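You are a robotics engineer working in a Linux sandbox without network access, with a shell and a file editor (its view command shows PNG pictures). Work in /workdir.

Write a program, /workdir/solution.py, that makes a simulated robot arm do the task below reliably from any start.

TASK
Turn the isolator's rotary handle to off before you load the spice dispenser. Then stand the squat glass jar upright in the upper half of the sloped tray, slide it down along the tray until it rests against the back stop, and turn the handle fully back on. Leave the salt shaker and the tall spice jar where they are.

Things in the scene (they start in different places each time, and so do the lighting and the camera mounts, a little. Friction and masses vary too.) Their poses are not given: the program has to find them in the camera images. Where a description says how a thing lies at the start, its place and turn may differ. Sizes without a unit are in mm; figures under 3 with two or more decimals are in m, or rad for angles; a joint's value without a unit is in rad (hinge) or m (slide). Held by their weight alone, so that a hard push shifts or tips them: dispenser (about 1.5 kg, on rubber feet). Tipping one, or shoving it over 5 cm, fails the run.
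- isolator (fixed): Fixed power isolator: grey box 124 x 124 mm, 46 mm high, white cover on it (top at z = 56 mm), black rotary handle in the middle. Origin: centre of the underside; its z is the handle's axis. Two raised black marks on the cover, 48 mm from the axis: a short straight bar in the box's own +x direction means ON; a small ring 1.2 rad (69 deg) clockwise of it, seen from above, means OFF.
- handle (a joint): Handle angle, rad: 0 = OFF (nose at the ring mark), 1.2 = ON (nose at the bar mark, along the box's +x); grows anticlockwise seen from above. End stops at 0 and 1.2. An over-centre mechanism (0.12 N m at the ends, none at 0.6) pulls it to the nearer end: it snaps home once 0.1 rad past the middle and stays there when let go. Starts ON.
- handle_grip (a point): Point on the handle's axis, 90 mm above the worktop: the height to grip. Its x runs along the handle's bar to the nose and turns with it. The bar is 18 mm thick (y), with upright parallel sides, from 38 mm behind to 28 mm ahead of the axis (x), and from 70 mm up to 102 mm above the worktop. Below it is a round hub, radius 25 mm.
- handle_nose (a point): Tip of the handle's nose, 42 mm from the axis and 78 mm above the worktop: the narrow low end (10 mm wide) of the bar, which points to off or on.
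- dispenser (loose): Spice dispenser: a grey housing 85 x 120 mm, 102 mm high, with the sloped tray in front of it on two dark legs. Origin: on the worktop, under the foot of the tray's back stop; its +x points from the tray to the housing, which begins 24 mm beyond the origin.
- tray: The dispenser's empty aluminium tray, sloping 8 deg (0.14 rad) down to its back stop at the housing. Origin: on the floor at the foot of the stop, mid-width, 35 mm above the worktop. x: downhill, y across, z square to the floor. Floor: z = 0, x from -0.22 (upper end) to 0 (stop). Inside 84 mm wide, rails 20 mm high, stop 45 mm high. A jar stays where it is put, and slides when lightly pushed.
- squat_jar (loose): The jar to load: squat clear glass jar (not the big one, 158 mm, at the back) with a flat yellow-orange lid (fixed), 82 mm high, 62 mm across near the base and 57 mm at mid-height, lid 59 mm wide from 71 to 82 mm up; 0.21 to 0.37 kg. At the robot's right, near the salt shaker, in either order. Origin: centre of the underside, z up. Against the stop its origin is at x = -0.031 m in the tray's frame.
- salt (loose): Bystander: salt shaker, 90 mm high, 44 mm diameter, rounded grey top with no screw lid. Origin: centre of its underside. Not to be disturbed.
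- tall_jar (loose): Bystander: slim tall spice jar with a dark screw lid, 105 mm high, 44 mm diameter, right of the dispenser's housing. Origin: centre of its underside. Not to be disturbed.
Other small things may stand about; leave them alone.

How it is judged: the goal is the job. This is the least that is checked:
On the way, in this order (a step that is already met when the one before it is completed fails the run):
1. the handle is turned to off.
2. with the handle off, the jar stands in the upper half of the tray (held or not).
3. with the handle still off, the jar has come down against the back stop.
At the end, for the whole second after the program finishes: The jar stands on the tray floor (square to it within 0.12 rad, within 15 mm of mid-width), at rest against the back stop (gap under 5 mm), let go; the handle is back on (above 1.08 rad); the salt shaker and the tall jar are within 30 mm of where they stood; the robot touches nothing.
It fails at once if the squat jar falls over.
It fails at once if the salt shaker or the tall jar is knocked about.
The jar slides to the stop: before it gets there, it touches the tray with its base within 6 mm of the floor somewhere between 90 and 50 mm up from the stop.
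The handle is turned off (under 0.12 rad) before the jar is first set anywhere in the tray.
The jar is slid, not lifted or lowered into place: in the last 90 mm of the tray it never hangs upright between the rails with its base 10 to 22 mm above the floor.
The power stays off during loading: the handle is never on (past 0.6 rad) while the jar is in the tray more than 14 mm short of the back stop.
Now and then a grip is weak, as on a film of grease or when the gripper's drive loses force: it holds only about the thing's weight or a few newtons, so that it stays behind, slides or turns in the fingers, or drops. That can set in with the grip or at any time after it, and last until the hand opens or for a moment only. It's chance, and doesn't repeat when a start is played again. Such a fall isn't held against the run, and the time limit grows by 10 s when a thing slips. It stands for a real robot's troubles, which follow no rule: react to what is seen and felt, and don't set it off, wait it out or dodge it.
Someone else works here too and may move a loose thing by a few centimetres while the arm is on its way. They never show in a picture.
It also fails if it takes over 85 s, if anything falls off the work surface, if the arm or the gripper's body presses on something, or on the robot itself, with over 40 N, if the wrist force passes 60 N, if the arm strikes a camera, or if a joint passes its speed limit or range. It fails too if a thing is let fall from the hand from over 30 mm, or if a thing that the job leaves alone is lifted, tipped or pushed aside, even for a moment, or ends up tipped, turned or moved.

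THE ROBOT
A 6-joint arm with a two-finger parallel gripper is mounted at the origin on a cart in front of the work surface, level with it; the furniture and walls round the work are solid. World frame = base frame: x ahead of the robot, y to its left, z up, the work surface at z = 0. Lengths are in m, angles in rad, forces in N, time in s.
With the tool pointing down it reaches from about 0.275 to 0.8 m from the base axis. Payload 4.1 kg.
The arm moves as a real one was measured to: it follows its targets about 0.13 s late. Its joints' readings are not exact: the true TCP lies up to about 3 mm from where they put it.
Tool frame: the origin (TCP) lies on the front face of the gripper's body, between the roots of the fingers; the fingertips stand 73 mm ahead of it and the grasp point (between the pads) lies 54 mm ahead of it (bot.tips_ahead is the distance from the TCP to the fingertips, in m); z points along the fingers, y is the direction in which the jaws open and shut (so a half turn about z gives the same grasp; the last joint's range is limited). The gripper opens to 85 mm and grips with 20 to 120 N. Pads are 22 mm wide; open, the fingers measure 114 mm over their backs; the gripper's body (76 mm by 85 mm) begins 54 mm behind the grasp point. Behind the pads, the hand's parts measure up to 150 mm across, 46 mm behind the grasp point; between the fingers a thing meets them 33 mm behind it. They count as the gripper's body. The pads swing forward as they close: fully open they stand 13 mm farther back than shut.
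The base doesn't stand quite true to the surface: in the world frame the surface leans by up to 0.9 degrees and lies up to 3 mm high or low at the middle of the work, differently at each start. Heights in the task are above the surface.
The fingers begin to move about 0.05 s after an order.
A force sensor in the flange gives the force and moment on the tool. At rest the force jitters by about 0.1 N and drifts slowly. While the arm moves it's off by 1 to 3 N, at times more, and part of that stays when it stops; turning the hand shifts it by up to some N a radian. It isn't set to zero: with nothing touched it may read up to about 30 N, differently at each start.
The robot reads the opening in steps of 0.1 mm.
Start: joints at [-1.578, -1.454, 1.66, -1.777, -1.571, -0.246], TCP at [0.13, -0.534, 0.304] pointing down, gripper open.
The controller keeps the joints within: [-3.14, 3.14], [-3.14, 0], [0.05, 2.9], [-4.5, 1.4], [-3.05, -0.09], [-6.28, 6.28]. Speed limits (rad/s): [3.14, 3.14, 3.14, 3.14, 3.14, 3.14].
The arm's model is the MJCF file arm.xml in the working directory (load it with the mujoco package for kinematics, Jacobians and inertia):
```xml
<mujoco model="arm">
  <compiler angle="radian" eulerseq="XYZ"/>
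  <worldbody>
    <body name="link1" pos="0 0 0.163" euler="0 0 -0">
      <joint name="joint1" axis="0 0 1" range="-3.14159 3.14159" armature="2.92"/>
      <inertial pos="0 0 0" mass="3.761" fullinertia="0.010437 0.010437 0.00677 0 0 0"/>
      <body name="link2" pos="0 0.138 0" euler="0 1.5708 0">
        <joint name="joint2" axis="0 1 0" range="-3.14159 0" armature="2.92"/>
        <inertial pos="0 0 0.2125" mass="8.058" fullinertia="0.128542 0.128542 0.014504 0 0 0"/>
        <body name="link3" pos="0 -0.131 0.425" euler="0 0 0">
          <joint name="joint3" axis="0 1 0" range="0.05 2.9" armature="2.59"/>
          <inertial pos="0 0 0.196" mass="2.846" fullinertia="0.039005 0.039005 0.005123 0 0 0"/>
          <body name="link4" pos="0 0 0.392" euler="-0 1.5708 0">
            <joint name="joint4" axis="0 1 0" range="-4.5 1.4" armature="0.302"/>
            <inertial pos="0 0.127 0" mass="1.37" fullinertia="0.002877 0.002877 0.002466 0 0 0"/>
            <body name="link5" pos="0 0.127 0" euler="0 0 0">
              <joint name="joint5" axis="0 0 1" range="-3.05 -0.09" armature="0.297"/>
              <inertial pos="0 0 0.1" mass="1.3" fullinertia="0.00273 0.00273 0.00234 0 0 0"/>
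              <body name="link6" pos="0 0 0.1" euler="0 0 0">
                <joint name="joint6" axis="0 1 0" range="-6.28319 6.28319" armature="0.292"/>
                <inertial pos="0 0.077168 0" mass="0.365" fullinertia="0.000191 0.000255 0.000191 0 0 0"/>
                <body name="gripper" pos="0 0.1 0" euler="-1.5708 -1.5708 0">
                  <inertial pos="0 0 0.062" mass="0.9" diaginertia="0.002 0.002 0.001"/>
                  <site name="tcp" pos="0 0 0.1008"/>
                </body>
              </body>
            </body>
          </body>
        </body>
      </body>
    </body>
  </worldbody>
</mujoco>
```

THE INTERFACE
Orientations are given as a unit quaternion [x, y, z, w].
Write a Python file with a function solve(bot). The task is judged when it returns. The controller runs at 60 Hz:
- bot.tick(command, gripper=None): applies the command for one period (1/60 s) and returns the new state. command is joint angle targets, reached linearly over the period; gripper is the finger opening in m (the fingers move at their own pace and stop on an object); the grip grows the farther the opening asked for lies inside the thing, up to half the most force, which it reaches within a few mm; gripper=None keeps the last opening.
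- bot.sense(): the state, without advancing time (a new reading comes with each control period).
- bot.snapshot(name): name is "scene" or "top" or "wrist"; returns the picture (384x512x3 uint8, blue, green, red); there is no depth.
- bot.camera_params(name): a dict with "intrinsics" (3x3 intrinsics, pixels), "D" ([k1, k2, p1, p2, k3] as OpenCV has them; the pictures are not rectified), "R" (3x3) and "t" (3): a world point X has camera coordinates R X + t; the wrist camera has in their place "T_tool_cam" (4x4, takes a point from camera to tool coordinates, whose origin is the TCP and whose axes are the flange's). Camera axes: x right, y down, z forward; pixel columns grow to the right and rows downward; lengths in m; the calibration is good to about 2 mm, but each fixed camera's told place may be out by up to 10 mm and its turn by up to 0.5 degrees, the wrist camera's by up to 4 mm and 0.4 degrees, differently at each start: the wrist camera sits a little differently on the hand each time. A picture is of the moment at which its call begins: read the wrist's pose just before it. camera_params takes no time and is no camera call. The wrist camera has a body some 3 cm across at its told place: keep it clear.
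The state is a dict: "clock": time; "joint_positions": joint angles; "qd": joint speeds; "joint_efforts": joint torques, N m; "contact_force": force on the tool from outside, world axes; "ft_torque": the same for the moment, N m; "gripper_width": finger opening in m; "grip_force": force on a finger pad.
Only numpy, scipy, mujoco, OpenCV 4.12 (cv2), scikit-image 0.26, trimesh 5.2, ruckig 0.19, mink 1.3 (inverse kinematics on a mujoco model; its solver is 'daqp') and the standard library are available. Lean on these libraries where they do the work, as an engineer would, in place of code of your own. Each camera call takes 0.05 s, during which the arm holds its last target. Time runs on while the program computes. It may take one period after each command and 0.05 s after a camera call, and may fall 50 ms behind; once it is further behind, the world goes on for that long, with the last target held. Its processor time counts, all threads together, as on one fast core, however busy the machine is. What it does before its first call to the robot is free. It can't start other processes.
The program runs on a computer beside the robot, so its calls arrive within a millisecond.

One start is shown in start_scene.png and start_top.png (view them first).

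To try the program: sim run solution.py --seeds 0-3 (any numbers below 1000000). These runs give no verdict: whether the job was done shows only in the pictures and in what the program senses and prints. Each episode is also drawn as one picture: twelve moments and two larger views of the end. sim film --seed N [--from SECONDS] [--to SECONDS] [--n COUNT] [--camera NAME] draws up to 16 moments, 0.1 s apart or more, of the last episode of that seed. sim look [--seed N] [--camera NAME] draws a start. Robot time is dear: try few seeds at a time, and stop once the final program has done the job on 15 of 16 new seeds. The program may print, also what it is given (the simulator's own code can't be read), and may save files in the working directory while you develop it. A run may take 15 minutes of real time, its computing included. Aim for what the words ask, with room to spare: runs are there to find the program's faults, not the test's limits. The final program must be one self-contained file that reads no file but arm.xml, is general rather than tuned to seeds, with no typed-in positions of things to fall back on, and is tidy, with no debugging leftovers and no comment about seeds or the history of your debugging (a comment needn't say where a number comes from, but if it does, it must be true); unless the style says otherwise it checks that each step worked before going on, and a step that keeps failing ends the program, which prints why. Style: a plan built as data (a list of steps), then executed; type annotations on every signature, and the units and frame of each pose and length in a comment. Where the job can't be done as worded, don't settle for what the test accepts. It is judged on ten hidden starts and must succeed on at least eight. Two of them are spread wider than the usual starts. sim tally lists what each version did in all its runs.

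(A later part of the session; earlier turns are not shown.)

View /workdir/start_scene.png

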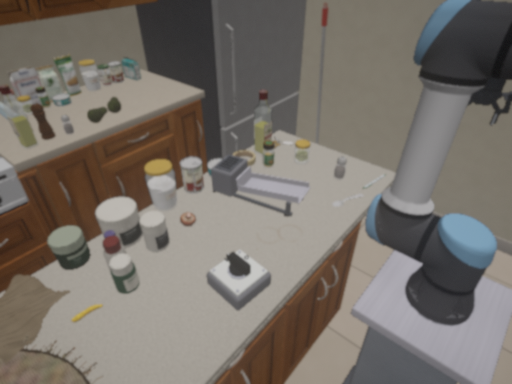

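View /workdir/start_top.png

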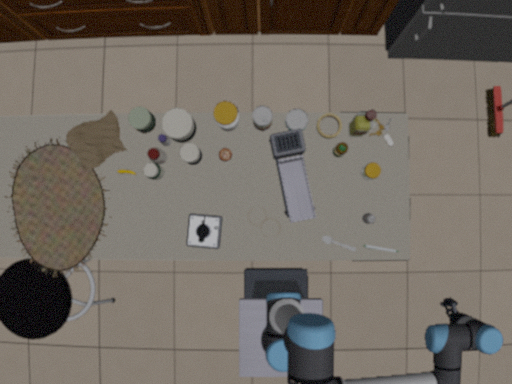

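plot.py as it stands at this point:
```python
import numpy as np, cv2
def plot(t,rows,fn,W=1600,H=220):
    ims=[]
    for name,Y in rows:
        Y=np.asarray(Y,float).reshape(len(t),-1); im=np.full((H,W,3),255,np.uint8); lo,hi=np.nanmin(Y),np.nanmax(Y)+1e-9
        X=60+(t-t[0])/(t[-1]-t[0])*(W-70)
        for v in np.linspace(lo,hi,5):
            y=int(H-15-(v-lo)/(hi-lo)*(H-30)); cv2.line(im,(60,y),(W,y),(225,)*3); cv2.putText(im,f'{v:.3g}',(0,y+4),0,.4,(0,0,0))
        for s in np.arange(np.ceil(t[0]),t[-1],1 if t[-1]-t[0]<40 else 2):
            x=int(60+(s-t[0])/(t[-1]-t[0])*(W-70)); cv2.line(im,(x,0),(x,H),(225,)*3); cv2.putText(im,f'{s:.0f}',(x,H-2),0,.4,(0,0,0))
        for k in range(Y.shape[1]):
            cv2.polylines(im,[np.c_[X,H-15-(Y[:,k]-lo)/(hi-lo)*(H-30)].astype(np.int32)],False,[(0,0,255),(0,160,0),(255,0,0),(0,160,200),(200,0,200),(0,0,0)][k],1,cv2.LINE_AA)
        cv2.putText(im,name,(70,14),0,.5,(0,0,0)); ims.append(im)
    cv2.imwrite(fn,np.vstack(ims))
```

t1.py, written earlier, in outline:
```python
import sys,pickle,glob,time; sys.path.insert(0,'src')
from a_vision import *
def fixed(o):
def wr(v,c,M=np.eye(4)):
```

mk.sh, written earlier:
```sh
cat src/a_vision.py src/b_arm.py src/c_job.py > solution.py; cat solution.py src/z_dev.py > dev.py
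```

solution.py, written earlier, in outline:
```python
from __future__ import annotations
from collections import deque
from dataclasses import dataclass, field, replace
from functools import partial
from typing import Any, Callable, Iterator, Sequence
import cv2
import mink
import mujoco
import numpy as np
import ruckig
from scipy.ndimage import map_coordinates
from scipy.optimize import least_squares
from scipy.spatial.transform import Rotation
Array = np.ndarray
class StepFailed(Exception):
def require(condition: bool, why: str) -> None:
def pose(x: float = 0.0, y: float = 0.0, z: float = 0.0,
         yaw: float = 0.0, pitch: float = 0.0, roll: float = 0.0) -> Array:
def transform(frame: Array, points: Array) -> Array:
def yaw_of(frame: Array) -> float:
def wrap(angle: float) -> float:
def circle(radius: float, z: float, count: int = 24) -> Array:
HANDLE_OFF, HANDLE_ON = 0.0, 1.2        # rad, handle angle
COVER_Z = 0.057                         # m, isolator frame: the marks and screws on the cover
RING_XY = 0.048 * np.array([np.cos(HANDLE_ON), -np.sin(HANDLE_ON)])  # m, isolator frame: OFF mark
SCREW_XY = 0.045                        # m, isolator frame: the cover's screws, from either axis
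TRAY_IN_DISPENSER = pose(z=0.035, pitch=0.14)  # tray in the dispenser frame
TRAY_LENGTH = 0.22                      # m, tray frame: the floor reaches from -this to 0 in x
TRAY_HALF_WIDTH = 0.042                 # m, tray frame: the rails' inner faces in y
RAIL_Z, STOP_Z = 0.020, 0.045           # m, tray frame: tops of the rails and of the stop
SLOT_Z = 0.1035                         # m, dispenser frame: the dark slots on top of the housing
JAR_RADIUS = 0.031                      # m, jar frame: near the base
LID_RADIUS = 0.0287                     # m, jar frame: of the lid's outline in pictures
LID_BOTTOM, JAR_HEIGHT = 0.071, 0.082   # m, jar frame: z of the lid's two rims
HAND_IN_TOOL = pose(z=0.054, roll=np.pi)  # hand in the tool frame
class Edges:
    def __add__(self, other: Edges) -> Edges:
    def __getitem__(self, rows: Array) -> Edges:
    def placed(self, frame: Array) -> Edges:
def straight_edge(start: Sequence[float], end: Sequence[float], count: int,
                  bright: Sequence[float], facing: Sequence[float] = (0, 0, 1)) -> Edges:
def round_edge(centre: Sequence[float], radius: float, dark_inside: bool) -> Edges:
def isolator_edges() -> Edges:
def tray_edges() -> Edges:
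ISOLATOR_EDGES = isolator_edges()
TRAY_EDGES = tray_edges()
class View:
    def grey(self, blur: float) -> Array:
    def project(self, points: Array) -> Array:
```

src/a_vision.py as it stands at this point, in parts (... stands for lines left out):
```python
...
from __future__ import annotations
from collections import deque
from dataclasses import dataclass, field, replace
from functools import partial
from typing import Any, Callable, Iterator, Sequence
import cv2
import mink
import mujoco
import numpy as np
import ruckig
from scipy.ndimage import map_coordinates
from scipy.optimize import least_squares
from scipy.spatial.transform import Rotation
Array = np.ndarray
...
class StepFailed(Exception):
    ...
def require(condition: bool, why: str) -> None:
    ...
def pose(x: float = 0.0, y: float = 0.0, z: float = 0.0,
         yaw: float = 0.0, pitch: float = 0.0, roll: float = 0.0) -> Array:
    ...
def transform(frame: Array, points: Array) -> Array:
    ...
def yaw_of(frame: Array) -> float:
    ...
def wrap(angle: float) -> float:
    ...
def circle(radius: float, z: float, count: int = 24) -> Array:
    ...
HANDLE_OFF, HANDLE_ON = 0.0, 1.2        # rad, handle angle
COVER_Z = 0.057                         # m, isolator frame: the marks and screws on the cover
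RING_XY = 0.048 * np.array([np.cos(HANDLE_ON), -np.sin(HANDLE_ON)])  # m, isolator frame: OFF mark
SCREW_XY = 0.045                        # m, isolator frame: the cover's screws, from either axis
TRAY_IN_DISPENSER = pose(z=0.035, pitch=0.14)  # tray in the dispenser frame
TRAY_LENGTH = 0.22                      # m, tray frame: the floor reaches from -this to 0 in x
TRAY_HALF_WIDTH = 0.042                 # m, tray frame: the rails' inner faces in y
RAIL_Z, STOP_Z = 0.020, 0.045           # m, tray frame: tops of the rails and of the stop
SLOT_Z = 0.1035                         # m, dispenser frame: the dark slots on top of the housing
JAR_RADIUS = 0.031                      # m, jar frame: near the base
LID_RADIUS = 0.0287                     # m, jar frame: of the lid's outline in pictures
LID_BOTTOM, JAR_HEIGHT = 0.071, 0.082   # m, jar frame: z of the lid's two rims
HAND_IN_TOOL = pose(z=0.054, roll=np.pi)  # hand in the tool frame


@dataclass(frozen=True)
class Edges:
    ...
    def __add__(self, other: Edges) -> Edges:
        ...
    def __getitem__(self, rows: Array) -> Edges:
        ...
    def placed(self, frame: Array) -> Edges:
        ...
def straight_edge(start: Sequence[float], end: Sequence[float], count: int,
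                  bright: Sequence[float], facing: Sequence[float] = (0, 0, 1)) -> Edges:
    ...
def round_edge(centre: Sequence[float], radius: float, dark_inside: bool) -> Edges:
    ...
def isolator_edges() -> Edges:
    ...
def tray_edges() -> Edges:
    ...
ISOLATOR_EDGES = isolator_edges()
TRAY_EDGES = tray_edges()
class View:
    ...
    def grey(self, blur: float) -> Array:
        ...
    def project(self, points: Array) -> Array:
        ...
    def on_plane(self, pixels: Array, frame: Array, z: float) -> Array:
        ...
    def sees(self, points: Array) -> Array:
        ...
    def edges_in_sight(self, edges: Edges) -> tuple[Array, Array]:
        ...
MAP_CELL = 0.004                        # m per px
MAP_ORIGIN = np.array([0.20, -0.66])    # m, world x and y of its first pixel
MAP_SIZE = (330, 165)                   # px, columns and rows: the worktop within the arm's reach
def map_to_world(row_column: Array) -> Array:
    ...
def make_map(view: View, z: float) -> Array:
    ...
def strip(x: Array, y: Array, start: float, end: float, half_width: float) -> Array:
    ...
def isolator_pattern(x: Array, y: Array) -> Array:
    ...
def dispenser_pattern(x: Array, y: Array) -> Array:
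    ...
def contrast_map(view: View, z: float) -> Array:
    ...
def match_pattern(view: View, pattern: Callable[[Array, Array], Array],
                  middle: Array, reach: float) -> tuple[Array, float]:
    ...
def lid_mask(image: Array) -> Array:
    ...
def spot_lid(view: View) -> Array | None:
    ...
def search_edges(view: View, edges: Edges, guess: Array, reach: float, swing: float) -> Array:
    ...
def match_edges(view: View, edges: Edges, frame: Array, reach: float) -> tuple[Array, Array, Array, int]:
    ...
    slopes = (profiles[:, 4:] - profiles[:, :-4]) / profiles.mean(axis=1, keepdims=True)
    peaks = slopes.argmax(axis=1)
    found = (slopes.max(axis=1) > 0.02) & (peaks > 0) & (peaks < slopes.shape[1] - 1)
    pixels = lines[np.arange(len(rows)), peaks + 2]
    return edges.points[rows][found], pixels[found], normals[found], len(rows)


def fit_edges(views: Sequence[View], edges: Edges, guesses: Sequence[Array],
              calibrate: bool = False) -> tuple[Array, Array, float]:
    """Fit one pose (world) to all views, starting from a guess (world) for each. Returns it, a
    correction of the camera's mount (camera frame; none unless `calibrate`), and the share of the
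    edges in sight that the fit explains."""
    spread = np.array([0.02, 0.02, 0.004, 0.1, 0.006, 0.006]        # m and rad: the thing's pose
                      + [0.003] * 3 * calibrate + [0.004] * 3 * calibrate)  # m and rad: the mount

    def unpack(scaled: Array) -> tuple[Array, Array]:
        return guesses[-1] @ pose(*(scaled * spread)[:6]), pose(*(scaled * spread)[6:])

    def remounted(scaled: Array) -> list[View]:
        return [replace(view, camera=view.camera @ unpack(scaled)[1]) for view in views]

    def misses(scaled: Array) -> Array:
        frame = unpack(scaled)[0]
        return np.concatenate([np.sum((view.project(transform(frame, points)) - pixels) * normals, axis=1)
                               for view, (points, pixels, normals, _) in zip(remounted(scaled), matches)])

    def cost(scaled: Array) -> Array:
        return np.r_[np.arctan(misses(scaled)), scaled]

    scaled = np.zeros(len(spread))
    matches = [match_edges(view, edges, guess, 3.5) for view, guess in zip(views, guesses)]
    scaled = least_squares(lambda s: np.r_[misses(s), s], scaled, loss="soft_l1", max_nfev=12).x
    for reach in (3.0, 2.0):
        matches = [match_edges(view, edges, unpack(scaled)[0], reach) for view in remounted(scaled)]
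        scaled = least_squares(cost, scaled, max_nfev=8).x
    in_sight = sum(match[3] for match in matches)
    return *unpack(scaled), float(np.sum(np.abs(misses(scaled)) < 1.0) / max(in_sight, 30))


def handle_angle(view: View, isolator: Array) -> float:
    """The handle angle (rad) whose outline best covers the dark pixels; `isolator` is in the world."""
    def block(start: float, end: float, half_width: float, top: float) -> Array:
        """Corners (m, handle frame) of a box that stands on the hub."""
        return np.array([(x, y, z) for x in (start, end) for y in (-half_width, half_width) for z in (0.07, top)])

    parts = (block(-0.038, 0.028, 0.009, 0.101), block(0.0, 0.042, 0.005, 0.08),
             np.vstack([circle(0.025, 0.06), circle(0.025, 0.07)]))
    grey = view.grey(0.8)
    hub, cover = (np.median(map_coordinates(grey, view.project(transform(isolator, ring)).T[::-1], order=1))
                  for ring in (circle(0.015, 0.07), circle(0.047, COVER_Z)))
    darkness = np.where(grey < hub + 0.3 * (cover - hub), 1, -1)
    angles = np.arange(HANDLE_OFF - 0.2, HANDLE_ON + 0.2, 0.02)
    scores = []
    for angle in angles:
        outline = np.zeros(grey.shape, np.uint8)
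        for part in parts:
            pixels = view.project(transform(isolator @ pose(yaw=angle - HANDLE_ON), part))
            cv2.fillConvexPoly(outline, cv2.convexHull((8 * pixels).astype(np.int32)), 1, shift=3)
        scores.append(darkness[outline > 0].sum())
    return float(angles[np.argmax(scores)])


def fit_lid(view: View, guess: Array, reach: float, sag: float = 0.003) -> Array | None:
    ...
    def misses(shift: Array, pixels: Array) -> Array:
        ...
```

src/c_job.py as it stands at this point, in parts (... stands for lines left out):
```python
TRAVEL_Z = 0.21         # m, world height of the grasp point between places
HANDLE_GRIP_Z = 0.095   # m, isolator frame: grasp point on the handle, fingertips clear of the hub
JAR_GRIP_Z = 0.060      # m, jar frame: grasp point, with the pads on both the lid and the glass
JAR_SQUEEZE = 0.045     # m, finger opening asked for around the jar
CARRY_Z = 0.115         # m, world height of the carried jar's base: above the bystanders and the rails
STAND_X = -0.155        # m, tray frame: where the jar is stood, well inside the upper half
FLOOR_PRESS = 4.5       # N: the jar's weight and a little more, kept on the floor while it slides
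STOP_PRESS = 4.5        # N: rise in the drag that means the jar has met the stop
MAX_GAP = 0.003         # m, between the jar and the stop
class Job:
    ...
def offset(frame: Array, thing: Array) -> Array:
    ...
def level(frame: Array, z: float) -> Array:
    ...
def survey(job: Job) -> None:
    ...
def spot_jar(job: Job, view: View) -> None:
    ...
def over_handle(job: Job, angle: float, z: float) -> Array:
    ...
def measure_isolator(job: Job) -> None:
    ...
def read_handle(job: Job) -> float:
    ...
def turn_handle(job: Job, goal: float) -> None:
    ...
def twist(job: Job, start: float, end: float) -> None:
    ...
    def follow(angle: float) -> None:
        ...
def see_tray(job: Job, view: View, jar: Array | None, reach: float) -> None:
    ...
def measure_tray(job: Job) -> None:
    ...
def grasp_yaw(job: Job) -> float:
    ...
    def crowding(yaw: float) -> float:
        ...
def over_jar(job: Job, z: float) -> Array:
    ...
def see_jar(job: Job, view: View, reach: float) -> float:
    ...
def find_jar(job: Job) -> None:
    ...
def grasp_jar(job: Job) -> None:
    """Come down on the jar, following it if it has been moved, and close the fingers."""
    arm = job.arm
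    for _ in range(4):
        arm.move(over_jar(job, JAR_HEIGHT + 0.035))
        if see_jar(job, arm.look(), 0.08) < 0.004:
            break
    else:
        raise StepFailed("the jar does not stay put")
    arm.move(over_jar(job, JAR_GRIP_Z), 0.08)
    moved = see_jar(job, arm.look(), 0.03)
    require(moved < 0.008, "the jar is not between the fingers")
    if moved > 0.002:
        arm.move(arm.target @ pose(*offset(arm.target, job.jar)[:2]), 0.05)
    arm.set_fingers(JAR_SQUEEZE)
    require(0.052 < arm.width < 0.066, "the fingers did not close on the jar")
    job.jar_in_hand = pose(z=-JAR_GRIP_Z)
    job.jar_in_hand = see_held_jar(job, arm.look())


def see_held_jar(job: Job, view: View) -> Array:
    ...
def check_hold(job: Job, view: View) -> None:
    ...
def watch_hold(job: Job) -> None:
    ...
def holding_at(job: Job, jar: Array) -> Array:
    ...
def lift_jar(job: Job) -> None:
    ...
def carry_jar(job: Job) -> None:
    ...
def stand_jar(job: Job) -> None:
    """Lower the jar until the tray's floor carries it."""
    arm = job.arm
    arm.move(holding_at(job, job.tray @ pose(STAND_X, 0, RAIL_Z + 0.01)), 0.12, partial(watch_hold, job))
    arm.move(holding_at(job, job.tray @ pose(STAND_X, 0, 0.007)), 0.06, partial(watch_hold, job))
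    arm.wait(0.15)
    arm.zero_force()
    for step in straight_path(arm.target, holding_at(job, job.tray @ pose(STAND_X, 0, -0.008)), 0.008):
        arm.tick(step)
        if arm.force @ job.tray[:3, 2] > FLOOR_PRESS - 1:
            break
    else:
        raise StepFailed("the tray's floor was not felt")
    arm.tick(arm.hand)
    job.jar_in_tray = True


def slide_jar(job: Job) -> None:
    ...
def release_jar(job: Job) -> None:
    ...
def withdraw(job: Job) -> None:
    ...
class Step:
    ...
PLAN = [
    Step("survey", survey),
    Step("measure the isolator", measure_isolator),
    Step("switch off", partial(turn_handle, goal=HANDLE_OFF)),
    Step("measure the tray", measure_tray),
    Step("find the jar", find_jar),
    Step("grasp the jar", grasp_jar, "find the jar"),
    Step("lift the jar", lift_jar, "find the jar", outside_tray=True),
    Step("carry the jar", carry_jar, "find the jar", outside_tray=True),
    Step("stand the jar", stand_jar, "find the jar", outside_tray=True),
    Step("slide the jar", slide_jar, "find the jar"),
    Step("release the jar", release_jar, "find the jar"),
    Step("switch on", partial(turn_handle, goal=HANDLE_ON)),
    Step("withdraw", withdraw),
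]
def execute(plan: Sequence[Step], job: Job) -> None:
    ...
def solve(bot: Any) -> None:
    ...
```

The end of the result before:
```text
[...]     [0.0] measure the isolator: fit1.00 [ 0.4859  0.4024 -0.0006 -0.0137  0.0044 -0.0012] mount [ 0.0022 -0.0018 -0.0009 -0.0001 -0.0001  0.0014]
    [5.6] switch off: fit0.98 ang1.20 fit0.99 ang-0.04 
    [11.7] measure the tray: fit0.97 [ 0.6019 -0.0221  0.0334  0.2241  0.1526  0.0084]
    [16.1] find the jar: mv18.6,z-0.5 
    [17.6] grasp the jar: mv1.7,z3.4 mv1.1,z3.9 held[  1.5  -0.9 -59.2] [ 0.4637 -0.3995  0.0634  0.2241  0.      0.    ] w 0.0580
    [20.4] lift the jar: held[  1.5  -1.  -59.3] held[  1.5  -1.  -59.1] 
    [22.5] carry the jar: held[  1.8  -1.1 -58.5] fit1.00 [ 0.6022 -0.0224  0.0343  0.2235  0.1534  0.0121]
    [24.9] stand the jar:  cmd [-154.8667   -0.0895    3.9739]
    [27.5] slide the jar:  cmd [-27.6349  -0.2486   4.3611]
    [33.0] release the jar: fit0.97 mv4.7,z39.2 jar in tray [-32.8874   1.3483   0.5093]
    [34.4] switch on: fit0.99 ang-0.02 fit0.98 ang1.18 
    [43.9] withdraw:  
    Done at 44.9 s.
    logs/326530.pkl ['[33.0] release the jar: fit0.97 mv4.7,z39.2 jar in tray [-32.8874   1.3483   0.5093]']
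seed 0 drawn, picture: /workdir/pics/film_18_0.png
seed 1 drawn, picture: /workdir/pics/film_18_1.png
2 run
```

```bash
cd /workdir; cat > pl.py <<'E'
import sys,pickle,numpy as np,cv2
from plot import plot
import solution as S, mink, mujoco
L=pickle.load(open(sys.argv[1],'rb')); t0,t1=map(float,sys.argv[2:4])
cfg=mink.Configuration(mujoco.MjModel.from_xml_path('arm.xml'))
def fk(q): cfg.update(q); return cfg.get_transform_frame_to_world("tcp", "site").as_matrix() @ S.HAND_IN_TOOL
G=[l for l in L['log'] if t0<=l[2]['clock']<=t1]; g=lambda k:np.array([l[2][k] for l in G]); t=g('clock')
tray=L['steps'][-1][2]; F=(g('contact_force')-np.array([l[3] for l in G]))@tray[:3,:3]
H=np.array([S.offset(tray,fk(q)) for q in g('joint_positions')])*1e3; C=np.array([S.offset(tray,fk(l[0])) for l in G])*1e3
plot(t,[('F tray',F),('M',g('ft_torque')-g('ft_torque')[0]),('width',g('gripper_width')*1e3),('grip',g('grip_force')),('x',np.c_[H[:,0],C[:,0]]),('z',np.c_[H[:,2],C[:,2]])],'pics/p.png',H=190)
V=[v for v in L['views'] if t0<=v[0]<=t1][:12]; I=[cv2.putText(v[2]['image'].copy(),f'{v[0]:.1f}',(5,20),0,.7,(0,0,255),2) for v in V]
while len(I)%4 or not I: I.append(np.zeros((384,512,3),np.uint8))
cv2.imwrite('pics/v.png',np.vstack([np.hstack(I[i:i+4]) for i in range(0,len(I),4)]))
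E
python pl.py logs/326530.pkl 6 12; cp pics/p.png pics/p2.png; python pl.py logs/326530.pkl 17 35
```

View /workdir/pics/film_18_1.png

View /workdir/pics/p.png

View /workdir/pics/p2.png

View /workdir/pics/v.png

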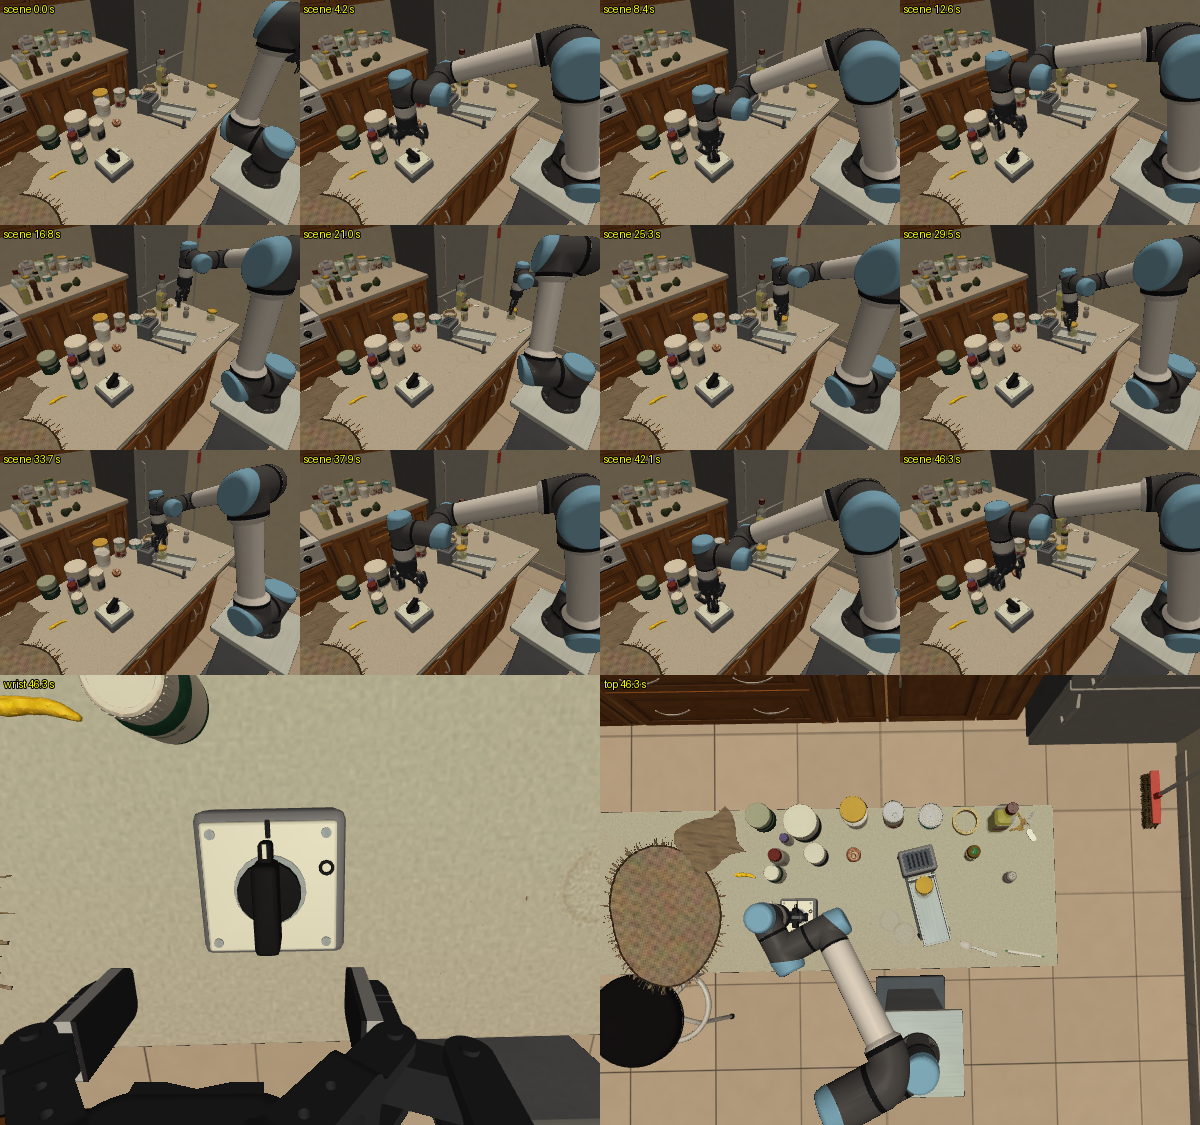

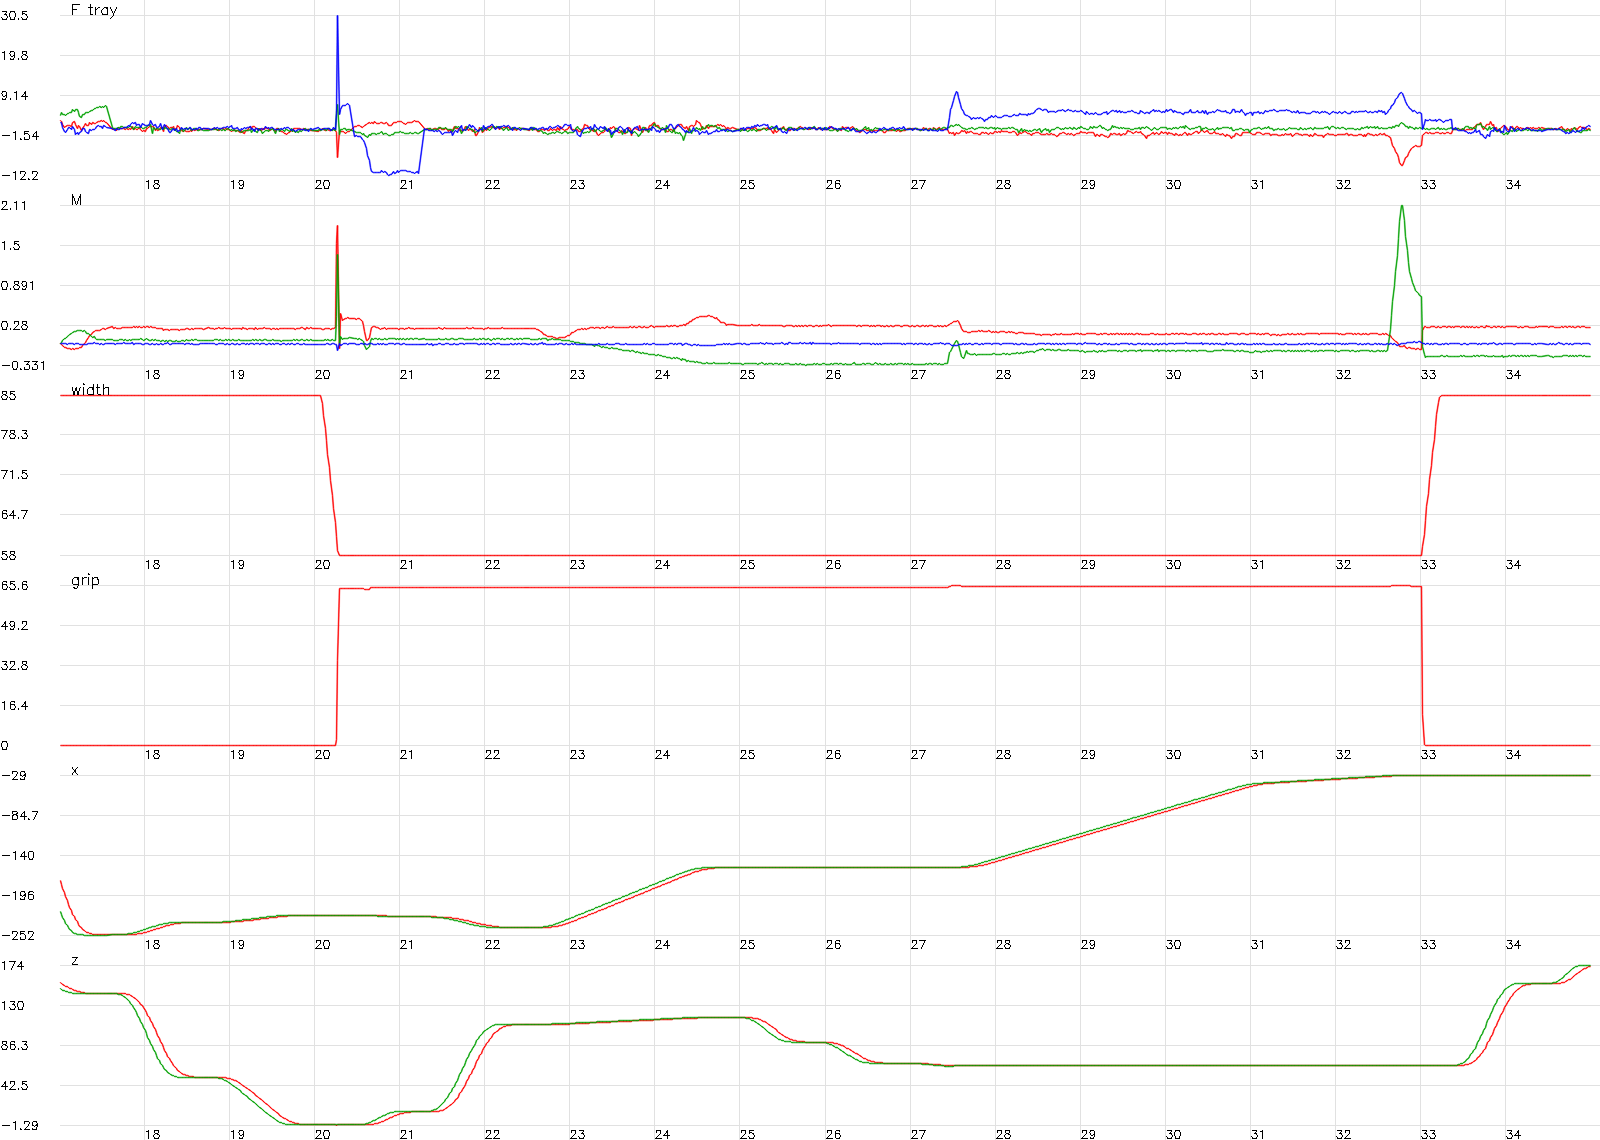

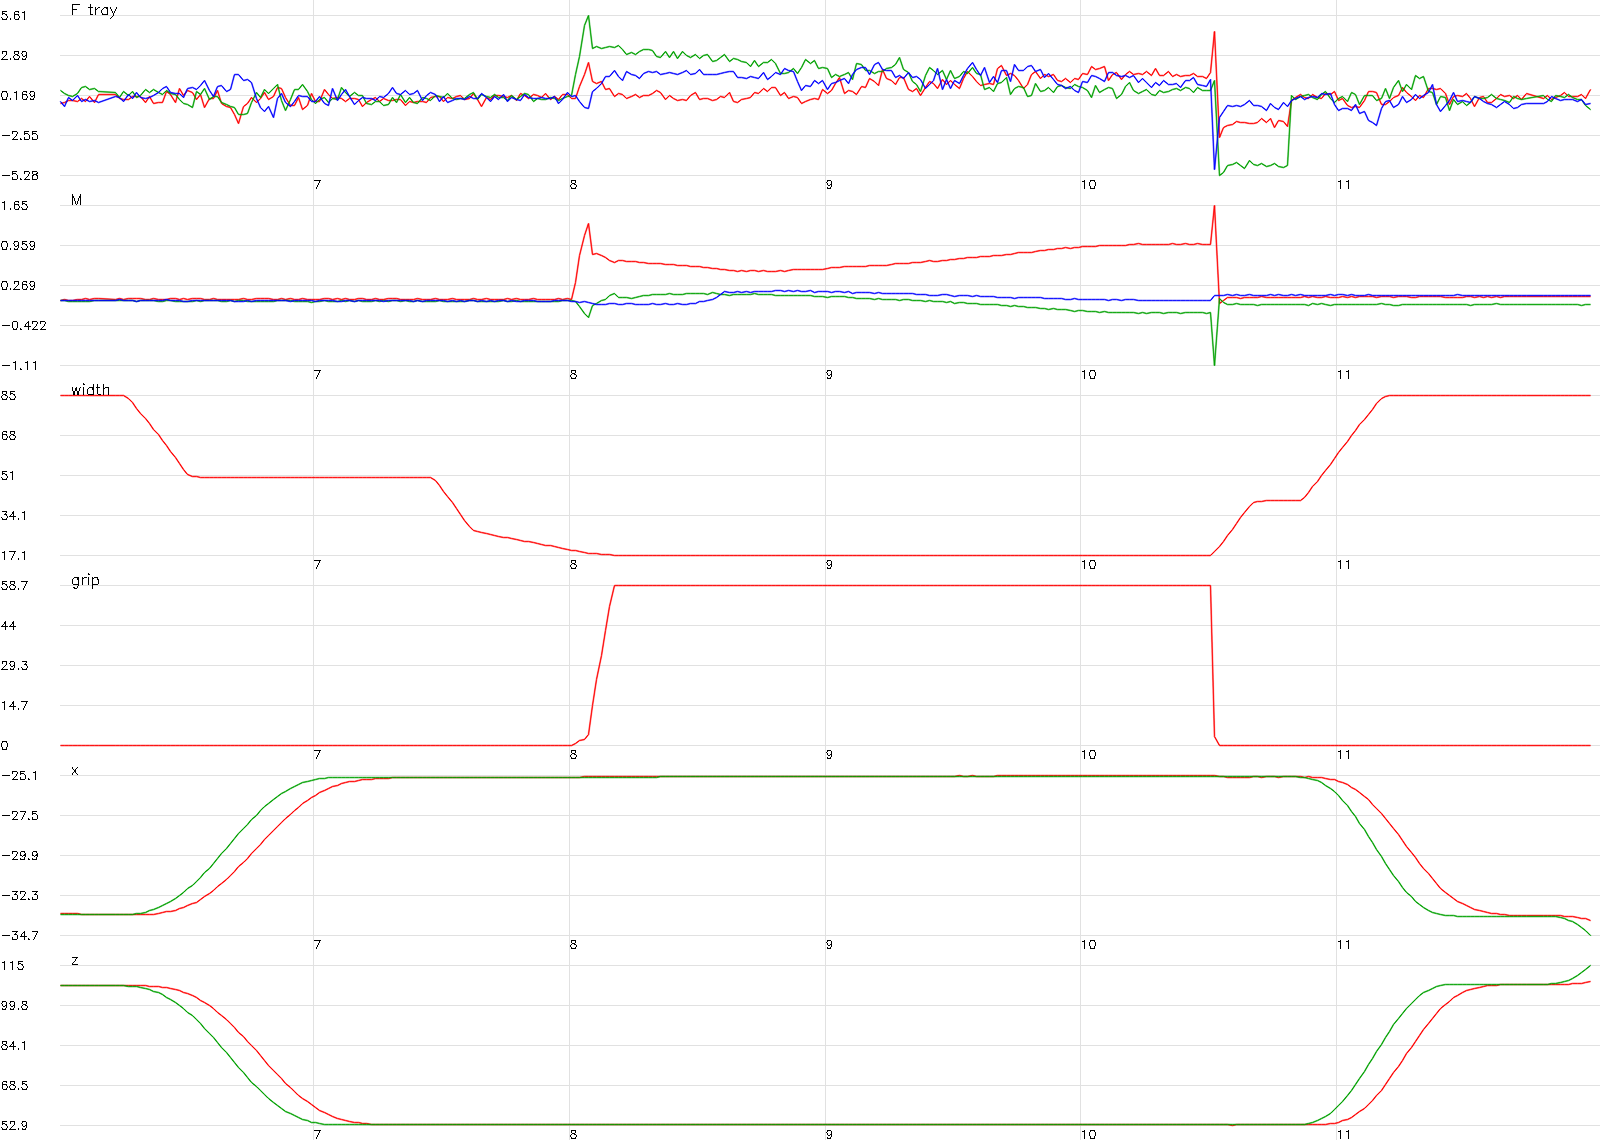

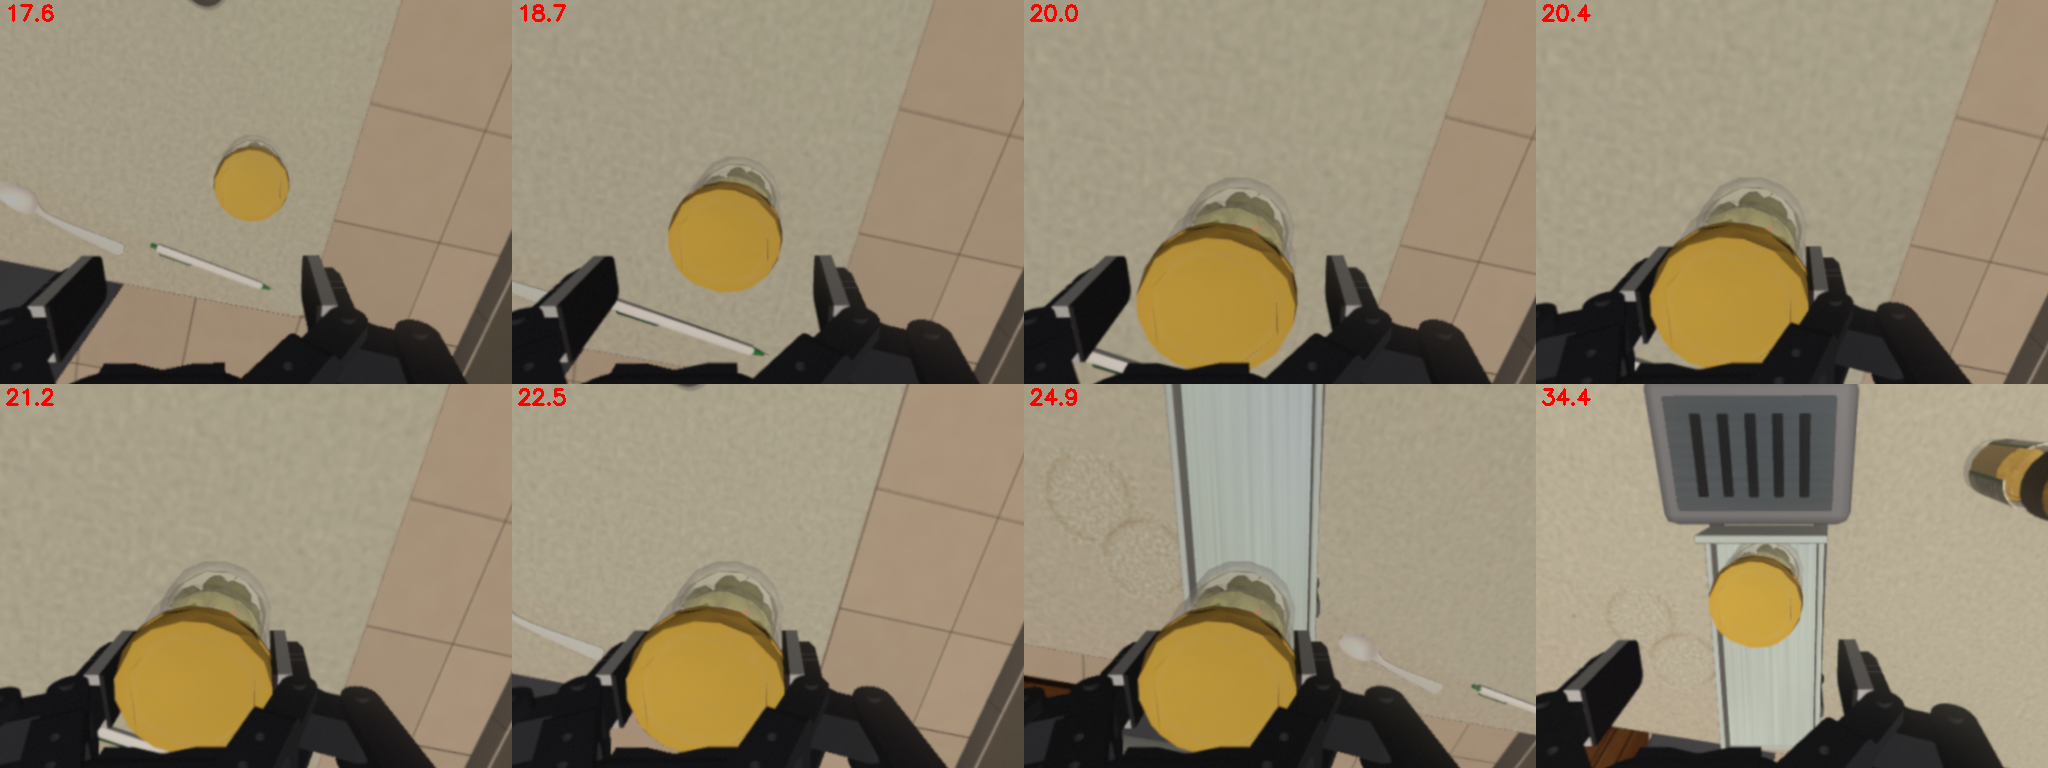

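```bash
cd /workdir; python - <<'E'
s=open('src/a_vision.py').read()
a=s.index("def fit_edges"); b=s.index("def handle_angle")
s=s[:a]+'''def fit_edges(views: Sequence[View], edges: Edges, guesses: Sequence[Array],
              calibrate: bool = False) -> tuple[Array, Array, float]:
    """Fit one pose (world) to all views, starting from a guess (world) for each. Returns it, a
    correction of the camera's mount (camera frame; none unless `calibrate`), and the share of the
    edges in sight that the fit explains."""
    lean = 0.005 if len(views) > 1 else 1e-4                    # rad: one view tells little about it
    spread = np.r_[0.5,                                         # px: how far bright bleeds into dark
                   0.02, 0.02, 0.5 * lean + 0.001, 0.1, lean, lean,     # m and rad: the thing's pose
                   ([0.003] * 3 + [0.004] * 3) * calibrate]             # m and rad: the mount

    def unpack(scaled: Array) -> tuple[Array, Array]:
        return guesses[-1] @ pose(*(scaled * spread)[1:7]), pose(*(scaled * spread)[7:])

    def remounted(scaled: Array) -> list[View]:
        mount = unpack(scaled)[1]
        return [replace(view, camera=view.camera @ mount) for view in views]

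    def misses(scaled: Array) -> Array:
        """How far (px) each matched edge lies from where the fit puts it."""
        frame = unpack(scaled)[0]
        return scaled[0] * spread[0] + np.concatenate([
            np.sum((view.project(transform(frame, points)) - pixels) * normals, axis=1)
            for view, (points, pixels, normals, _) in zip(remounted(scaled), matches)])

    matches = [match_edges(view, edges, guess, 3.5) for view, guess in zip(views, guesses)]
    scaled = least_squares(lambda s: np.r_[misses(s), s], 0 * spread, loss="soft_l1", max_nfev=12).x
    for reach in (3.0, 2.0):
        matches = [match_edges(view, edges, unpack(scaled)[0], reach) for view in remounted(scaled)]
        scaled = least_squares(lambda s: np.r_[np.arctan(misses(s)), s], scaled, max_nfev=8).x
    in_sight = sum(match[3] for match in matches)
    return *unpack(scaled), float(np.sum(np.abs(misses(scaled)) < 1.0) / max(in_sight, 30))


'''+s[b:]
open('src/a_vision.py','w').write(s)
E
cat > t2.py <<'E'
from t1 import *
import a_vision as A
for f in sorted(glob.glob('w/*.pkl')):
    o=pickle.load(open(f,'rb'));c=o['wrist'][1];v=fixed(o['top'])
    I,a=match_pattern(v,isolator_pattern,np.array([0,0,.06]),.1);D,b=match_pattern(v,dispenser_pattern,np.array([-.055,0,.085]),.19)
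    V=[wr(o['views'][i],c) for i in (6,7,8)]
    I,M,s=fit_edges(V,ISOLATOR_EDGES,[search_edges(x,ISOLATOR_EDGES,I,.03,.12) for x in V],True)
    V=[wr(x,c,M) for x in o['views']]; n=lambda T:T[:3,2]
    print('iso',I[:3,3],n(I))
    G=[search_edges(x,TRAY_EDGES,D@TRAY_IN_DISPENSER,.03,.12) for x in V[3:6]]
    for z in (None,.1025,.1035,.1045,.1055):
        A.SLOT_Z=z or .1; E=A.tray_edges(); E=E if z else E[np.arange(132)]
        T,_,s=fit_edges(V[3:6],E,G); T=T@np.linalg.inv(TRAY_IN_DISPENSER); print(z,T[:3,3],n(T),s)
E
python t2.py
```

```text
iso [ 0.4148  0.2635 -0.0004] [-0.0003 -0.0026  1.    ]
None [ 0.6183 -0.0158 -0.0021] [ 0.003  -0.0069  1.    ] 0.9893617021276596
0.1025 [ 0.6183 -0.0157 -0.0024] [ 0.0041 -0.0079  1.    ] 0.9973118279569892
0.1035 [ 0.6182 -0.0156 -0.0029] [ 0.0051 -0.01    0.9999] 1.0
0.1045 [ 0.6181 -0.0155 -0.0033] [ 0.0067 -0.0116  0.9999] 0.9811320754716981
0.1055 [ 0.6181 -0.0155 -0.0034] [ 0.0065 -0.0126  0.9999] 0.918918918918919
iso [ 0.486   0.4026 -0.0003] [0.0036 0.0002 1.    ]
None [ 0.6016 -0.022  -0.0005] [ 0.0089 -0.0032  1.    ] 1.0
0.1025 [ 0.6016 -0.022  -0.0009] [ 0.0123 -0.0017  0.9999] 0.9971098265895953
0.1035 [ 0.6014 -0.022  -0.0014] [ 0.0144 -0.0014  0.9999] 0.9913294797687862
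0.1045 [ 0.6012 -0.0219 -0.0019] [ 0.0168 -0.0022  0.9999] 0.9566473988439307
0.1055 [ 0.6014 -0.0219 -0.0014] [ 0.0146 -0.0037  0.9999] 0.8982558139534884
iso [ 0.4034  0.3396 -0.002 ] [-0.0029 -0.0022  1.    ]
None [ 0.5334  0.0129 -0.0004] [-0.0019 -0.0016  1.    ] 1.0
0.1025 [ 0.5337  0.0128 -0.0002] [-0.0071 -0.005   1.    ] 0.9875
0.1035 [ 0.5337  0.013  -0.0008] [-0.0066 -0.0064  1.    ] 0.9875
0.1045 [ 0.5337  0.0133 -0.0015] [-0.0065 -0.0091  0.9999] 0.970954356846473
0.1055 [ 0.5334  0.0132 -0.001 ] [-0.0022 -0.0117  0.9999] 0.9111969111969112
iso [0.482  0.3744 0.0029] [ 0.0008 -0.0028  1.    ]
None [ 0.6143 -0.0253  0.0002] [ 0.0024 -0.008   1.    ] 1.0
0.1025 [ 0.6144 -0.0253  0.0001] [ 0.003  -0.0093  1.    ] 0.9919571045576407
0.1035 [ 0.6143 -0.0252 -0.0004] [ 0.0044 -0.0109  0.9999] 0.9973190348525469
0.1045 [ 0.6142 -0.025  -0.0008] [ 0.0058 -0.0133  0.9999] 0.9651474530831099
0.1055 [ 0.6141 -0.0249 -0.0011] [ 0.0062 -0.0152  0.9999] 0.9222520107238605
```

```bash
cd /workdir; python - <<'E'
s=open('src/a_vision.py').read()
s=s.replace("SLOT_Z = 0.1035","SLOT_Z = 0.1025").replace("LID_RADIUS = 0.0287","LID_RADIUS = 0.0289")
open('src/a_vision.py','w').write(s)
s=open('src/c_job.py').read()
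s=s.replace('''    arm.set_fingers(JAR_SQUEEZE)
''','''    for arm.opening in np.r_[[0.068] * 6, np.linspace(0.068, 0.054, 30)]:
        arm.tick()
    arm.set_fingers(JAR_SQUEEZE)
''').replace("pose(STAND_X, 0, 0.007)","pose(STAND_X, 0, 0.009)")
open('src/c_job.py','w').write(s)
E
sh mk.sh; rm verbose; time sim run dev.py --seeds 2-11 | grep -v drawn
```

```text
seed 2: ran (46.81 s, 0.74 s of it while the program computed)
  peaks (forces smoothed over 0.04 s; joint_speed as a share of its limit): {'wrist_N': 10.04, 'joint_speed': 0.47}; upsets: ['squat_jar was moved 19 mm at 17.2 s']
  printed:
    Done at 45.4 s.
    logs/446114.pkl ['[33.7] release the jar: fit0.97 mv2.4,z35.9 jar in tray [-32.2887  -0.0508  -1.6168]']
seed 3: ran (48.23 s, 0.58 s of it while the program computed)
  peaks (forces smoothed over 0.04 s; joint_speed as a share of its limit): {'wrist_N': 11.21, 'joint_speed': 0.53}; upsets: ['squat_jar was moved 25 mm at 1.0 s']
  printed:
    Done at 46.9 s.
    logs/448021.pkl ['[34.8] release the jar: fit0.97 mv2.8,z36.6 jar in tray [-32.0983   0.8543  -1.7276]']
seed 4: ran (45.31 s, 0.61 s of it while the program computed)
  peaks (forces smoothed over 0.04 s; joint_speed as a share of its limit): {'wrist_N': 9.42, 'joint_speed': 0.47}
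  printed:
    Done at 44.0 s.
    logs/450474.pkl ['[32.3] release the jar: fit0.98 mv3.8,z35.9 jar in tray [-33.0742   0.8989  -2.8679]']
seed 5: ran (36.54 s, 0.72 s of it while the program computed)
  peaks (forces smoothed over 0.04 s; joint_speed as a share of its limit): {'wrist_N': 12.13, 'joint_speed': 0.47}
  printed:
    22.3 s: 'lift the jar' failed: the hand bumped into something
    28.7 s: 'lift the jar' failed: the hand bumped into something
    35.2 s: 'lift the jar' failed: the hand bumped into something
    Giving up: 'lift the jar' failed 3 times.
    logs/433176.pkl []
seed 6: ran (36.11 s, 0.82 s of it while the program computed)
  peaks (forces smoothed over 0.04 s; joint_speed as a share of its limit): {'wrist_N': 12.57, 'joint_speed': 0.47}
  printed:
    21.8 s: 'lift the jar' failed: the hand bumped into something
    28.3 s: 'lift the jar' failed: the hand bumped into something
    34.8 s: 'lift the jar' failed: the hand bumped into something
    Giving up: 'lift the jar' failed 3 times.
    logs/486630.pkl []
seed 7: ran (35.61 s, 0.69 s of it while the program computed)
  peaks (forces smoothed over 0.04 s; joint_speed as a share of its limit): {'wrist_N': 11.61, 'joint_speed': 0.47}
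  printed:
    21.4 s: 'lift the jar' failed: the hand bumped into something
    27.8 s: 'lift the jar' failed: the hand bumped into something
    34.2 s: 'lift the jar' failed: the hand bumped into something
    Giving up: 'lift the jar' failed 3 times.
    logs/494251.pkl []
seed 8: ran (47.92 s, 0.67 s of it while the program computed)
  peaks (forces smoothed over 0.04 s; joint_speed as a share of its limit): {'wrist_N': 10.68, 'joint_speed': 0.47}; upsets: ['squat_jar was moved 16 mm at 17.8 s']
  printed:
    Done at 46.6 s.
    logs/512727.pkl ['[34.6] release the jar: fit0.96 mv4.4,z37.1 jar in tray [-31.8421  -0.3626  -2.612 ]']
seed 9: ran (40.09 s, 1.14 s of it while the program computed)
  peaks (forces smoothed over 0.04 s; joint_speed as a share of its limit): {'wrist_N': 7.61, 'joint_speed': 0.47}
  printed:
    21.1 s: 'measure the tray' failed: the tray's edges are not where they should be
    29.9 s: 'measure the tray' failed: the tray's edges are not where they should be
    38.5 s: 'measure the tray' failed: the tray's edges are not where they should be
    Giving up: 'measure the tray' failed 3 times.
    logs/503377.pkl []
seed 10: ran (45.73 s, 0.53 s of it while the program computed)
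  peaks (forces smoothed over 0.04 s; joint_speed as a share of its limit): {'wrist_N': 10.63, 'joint_speed': 0.47}
  printed:
    Done at 44.4 s.
    logs/551997.pkl ['[33.0] release the jar: fit0.95 mv2.9,z36.4 jar in tray [-31.8344   0.6157  -0.8139]']
seed 11: ran (47.63 s, 0.52 s of it while the program computed)
  peaks (forces smoothed over 0.04 s; joint_speed as a share of its limit): {'wrist_N': 10.4, 'joint_speed': 0.47}
  printed:
    Done at 46.3 s.
    logs/559301.pkl ['[34.1] release the jar: fit0.97 mv2.9,z37.2 jar in tray [-32.1972   0.0397  -0.9386]']
10 run

real	3m17.346s
user	0m0.029s
sys	0m0.013s
```

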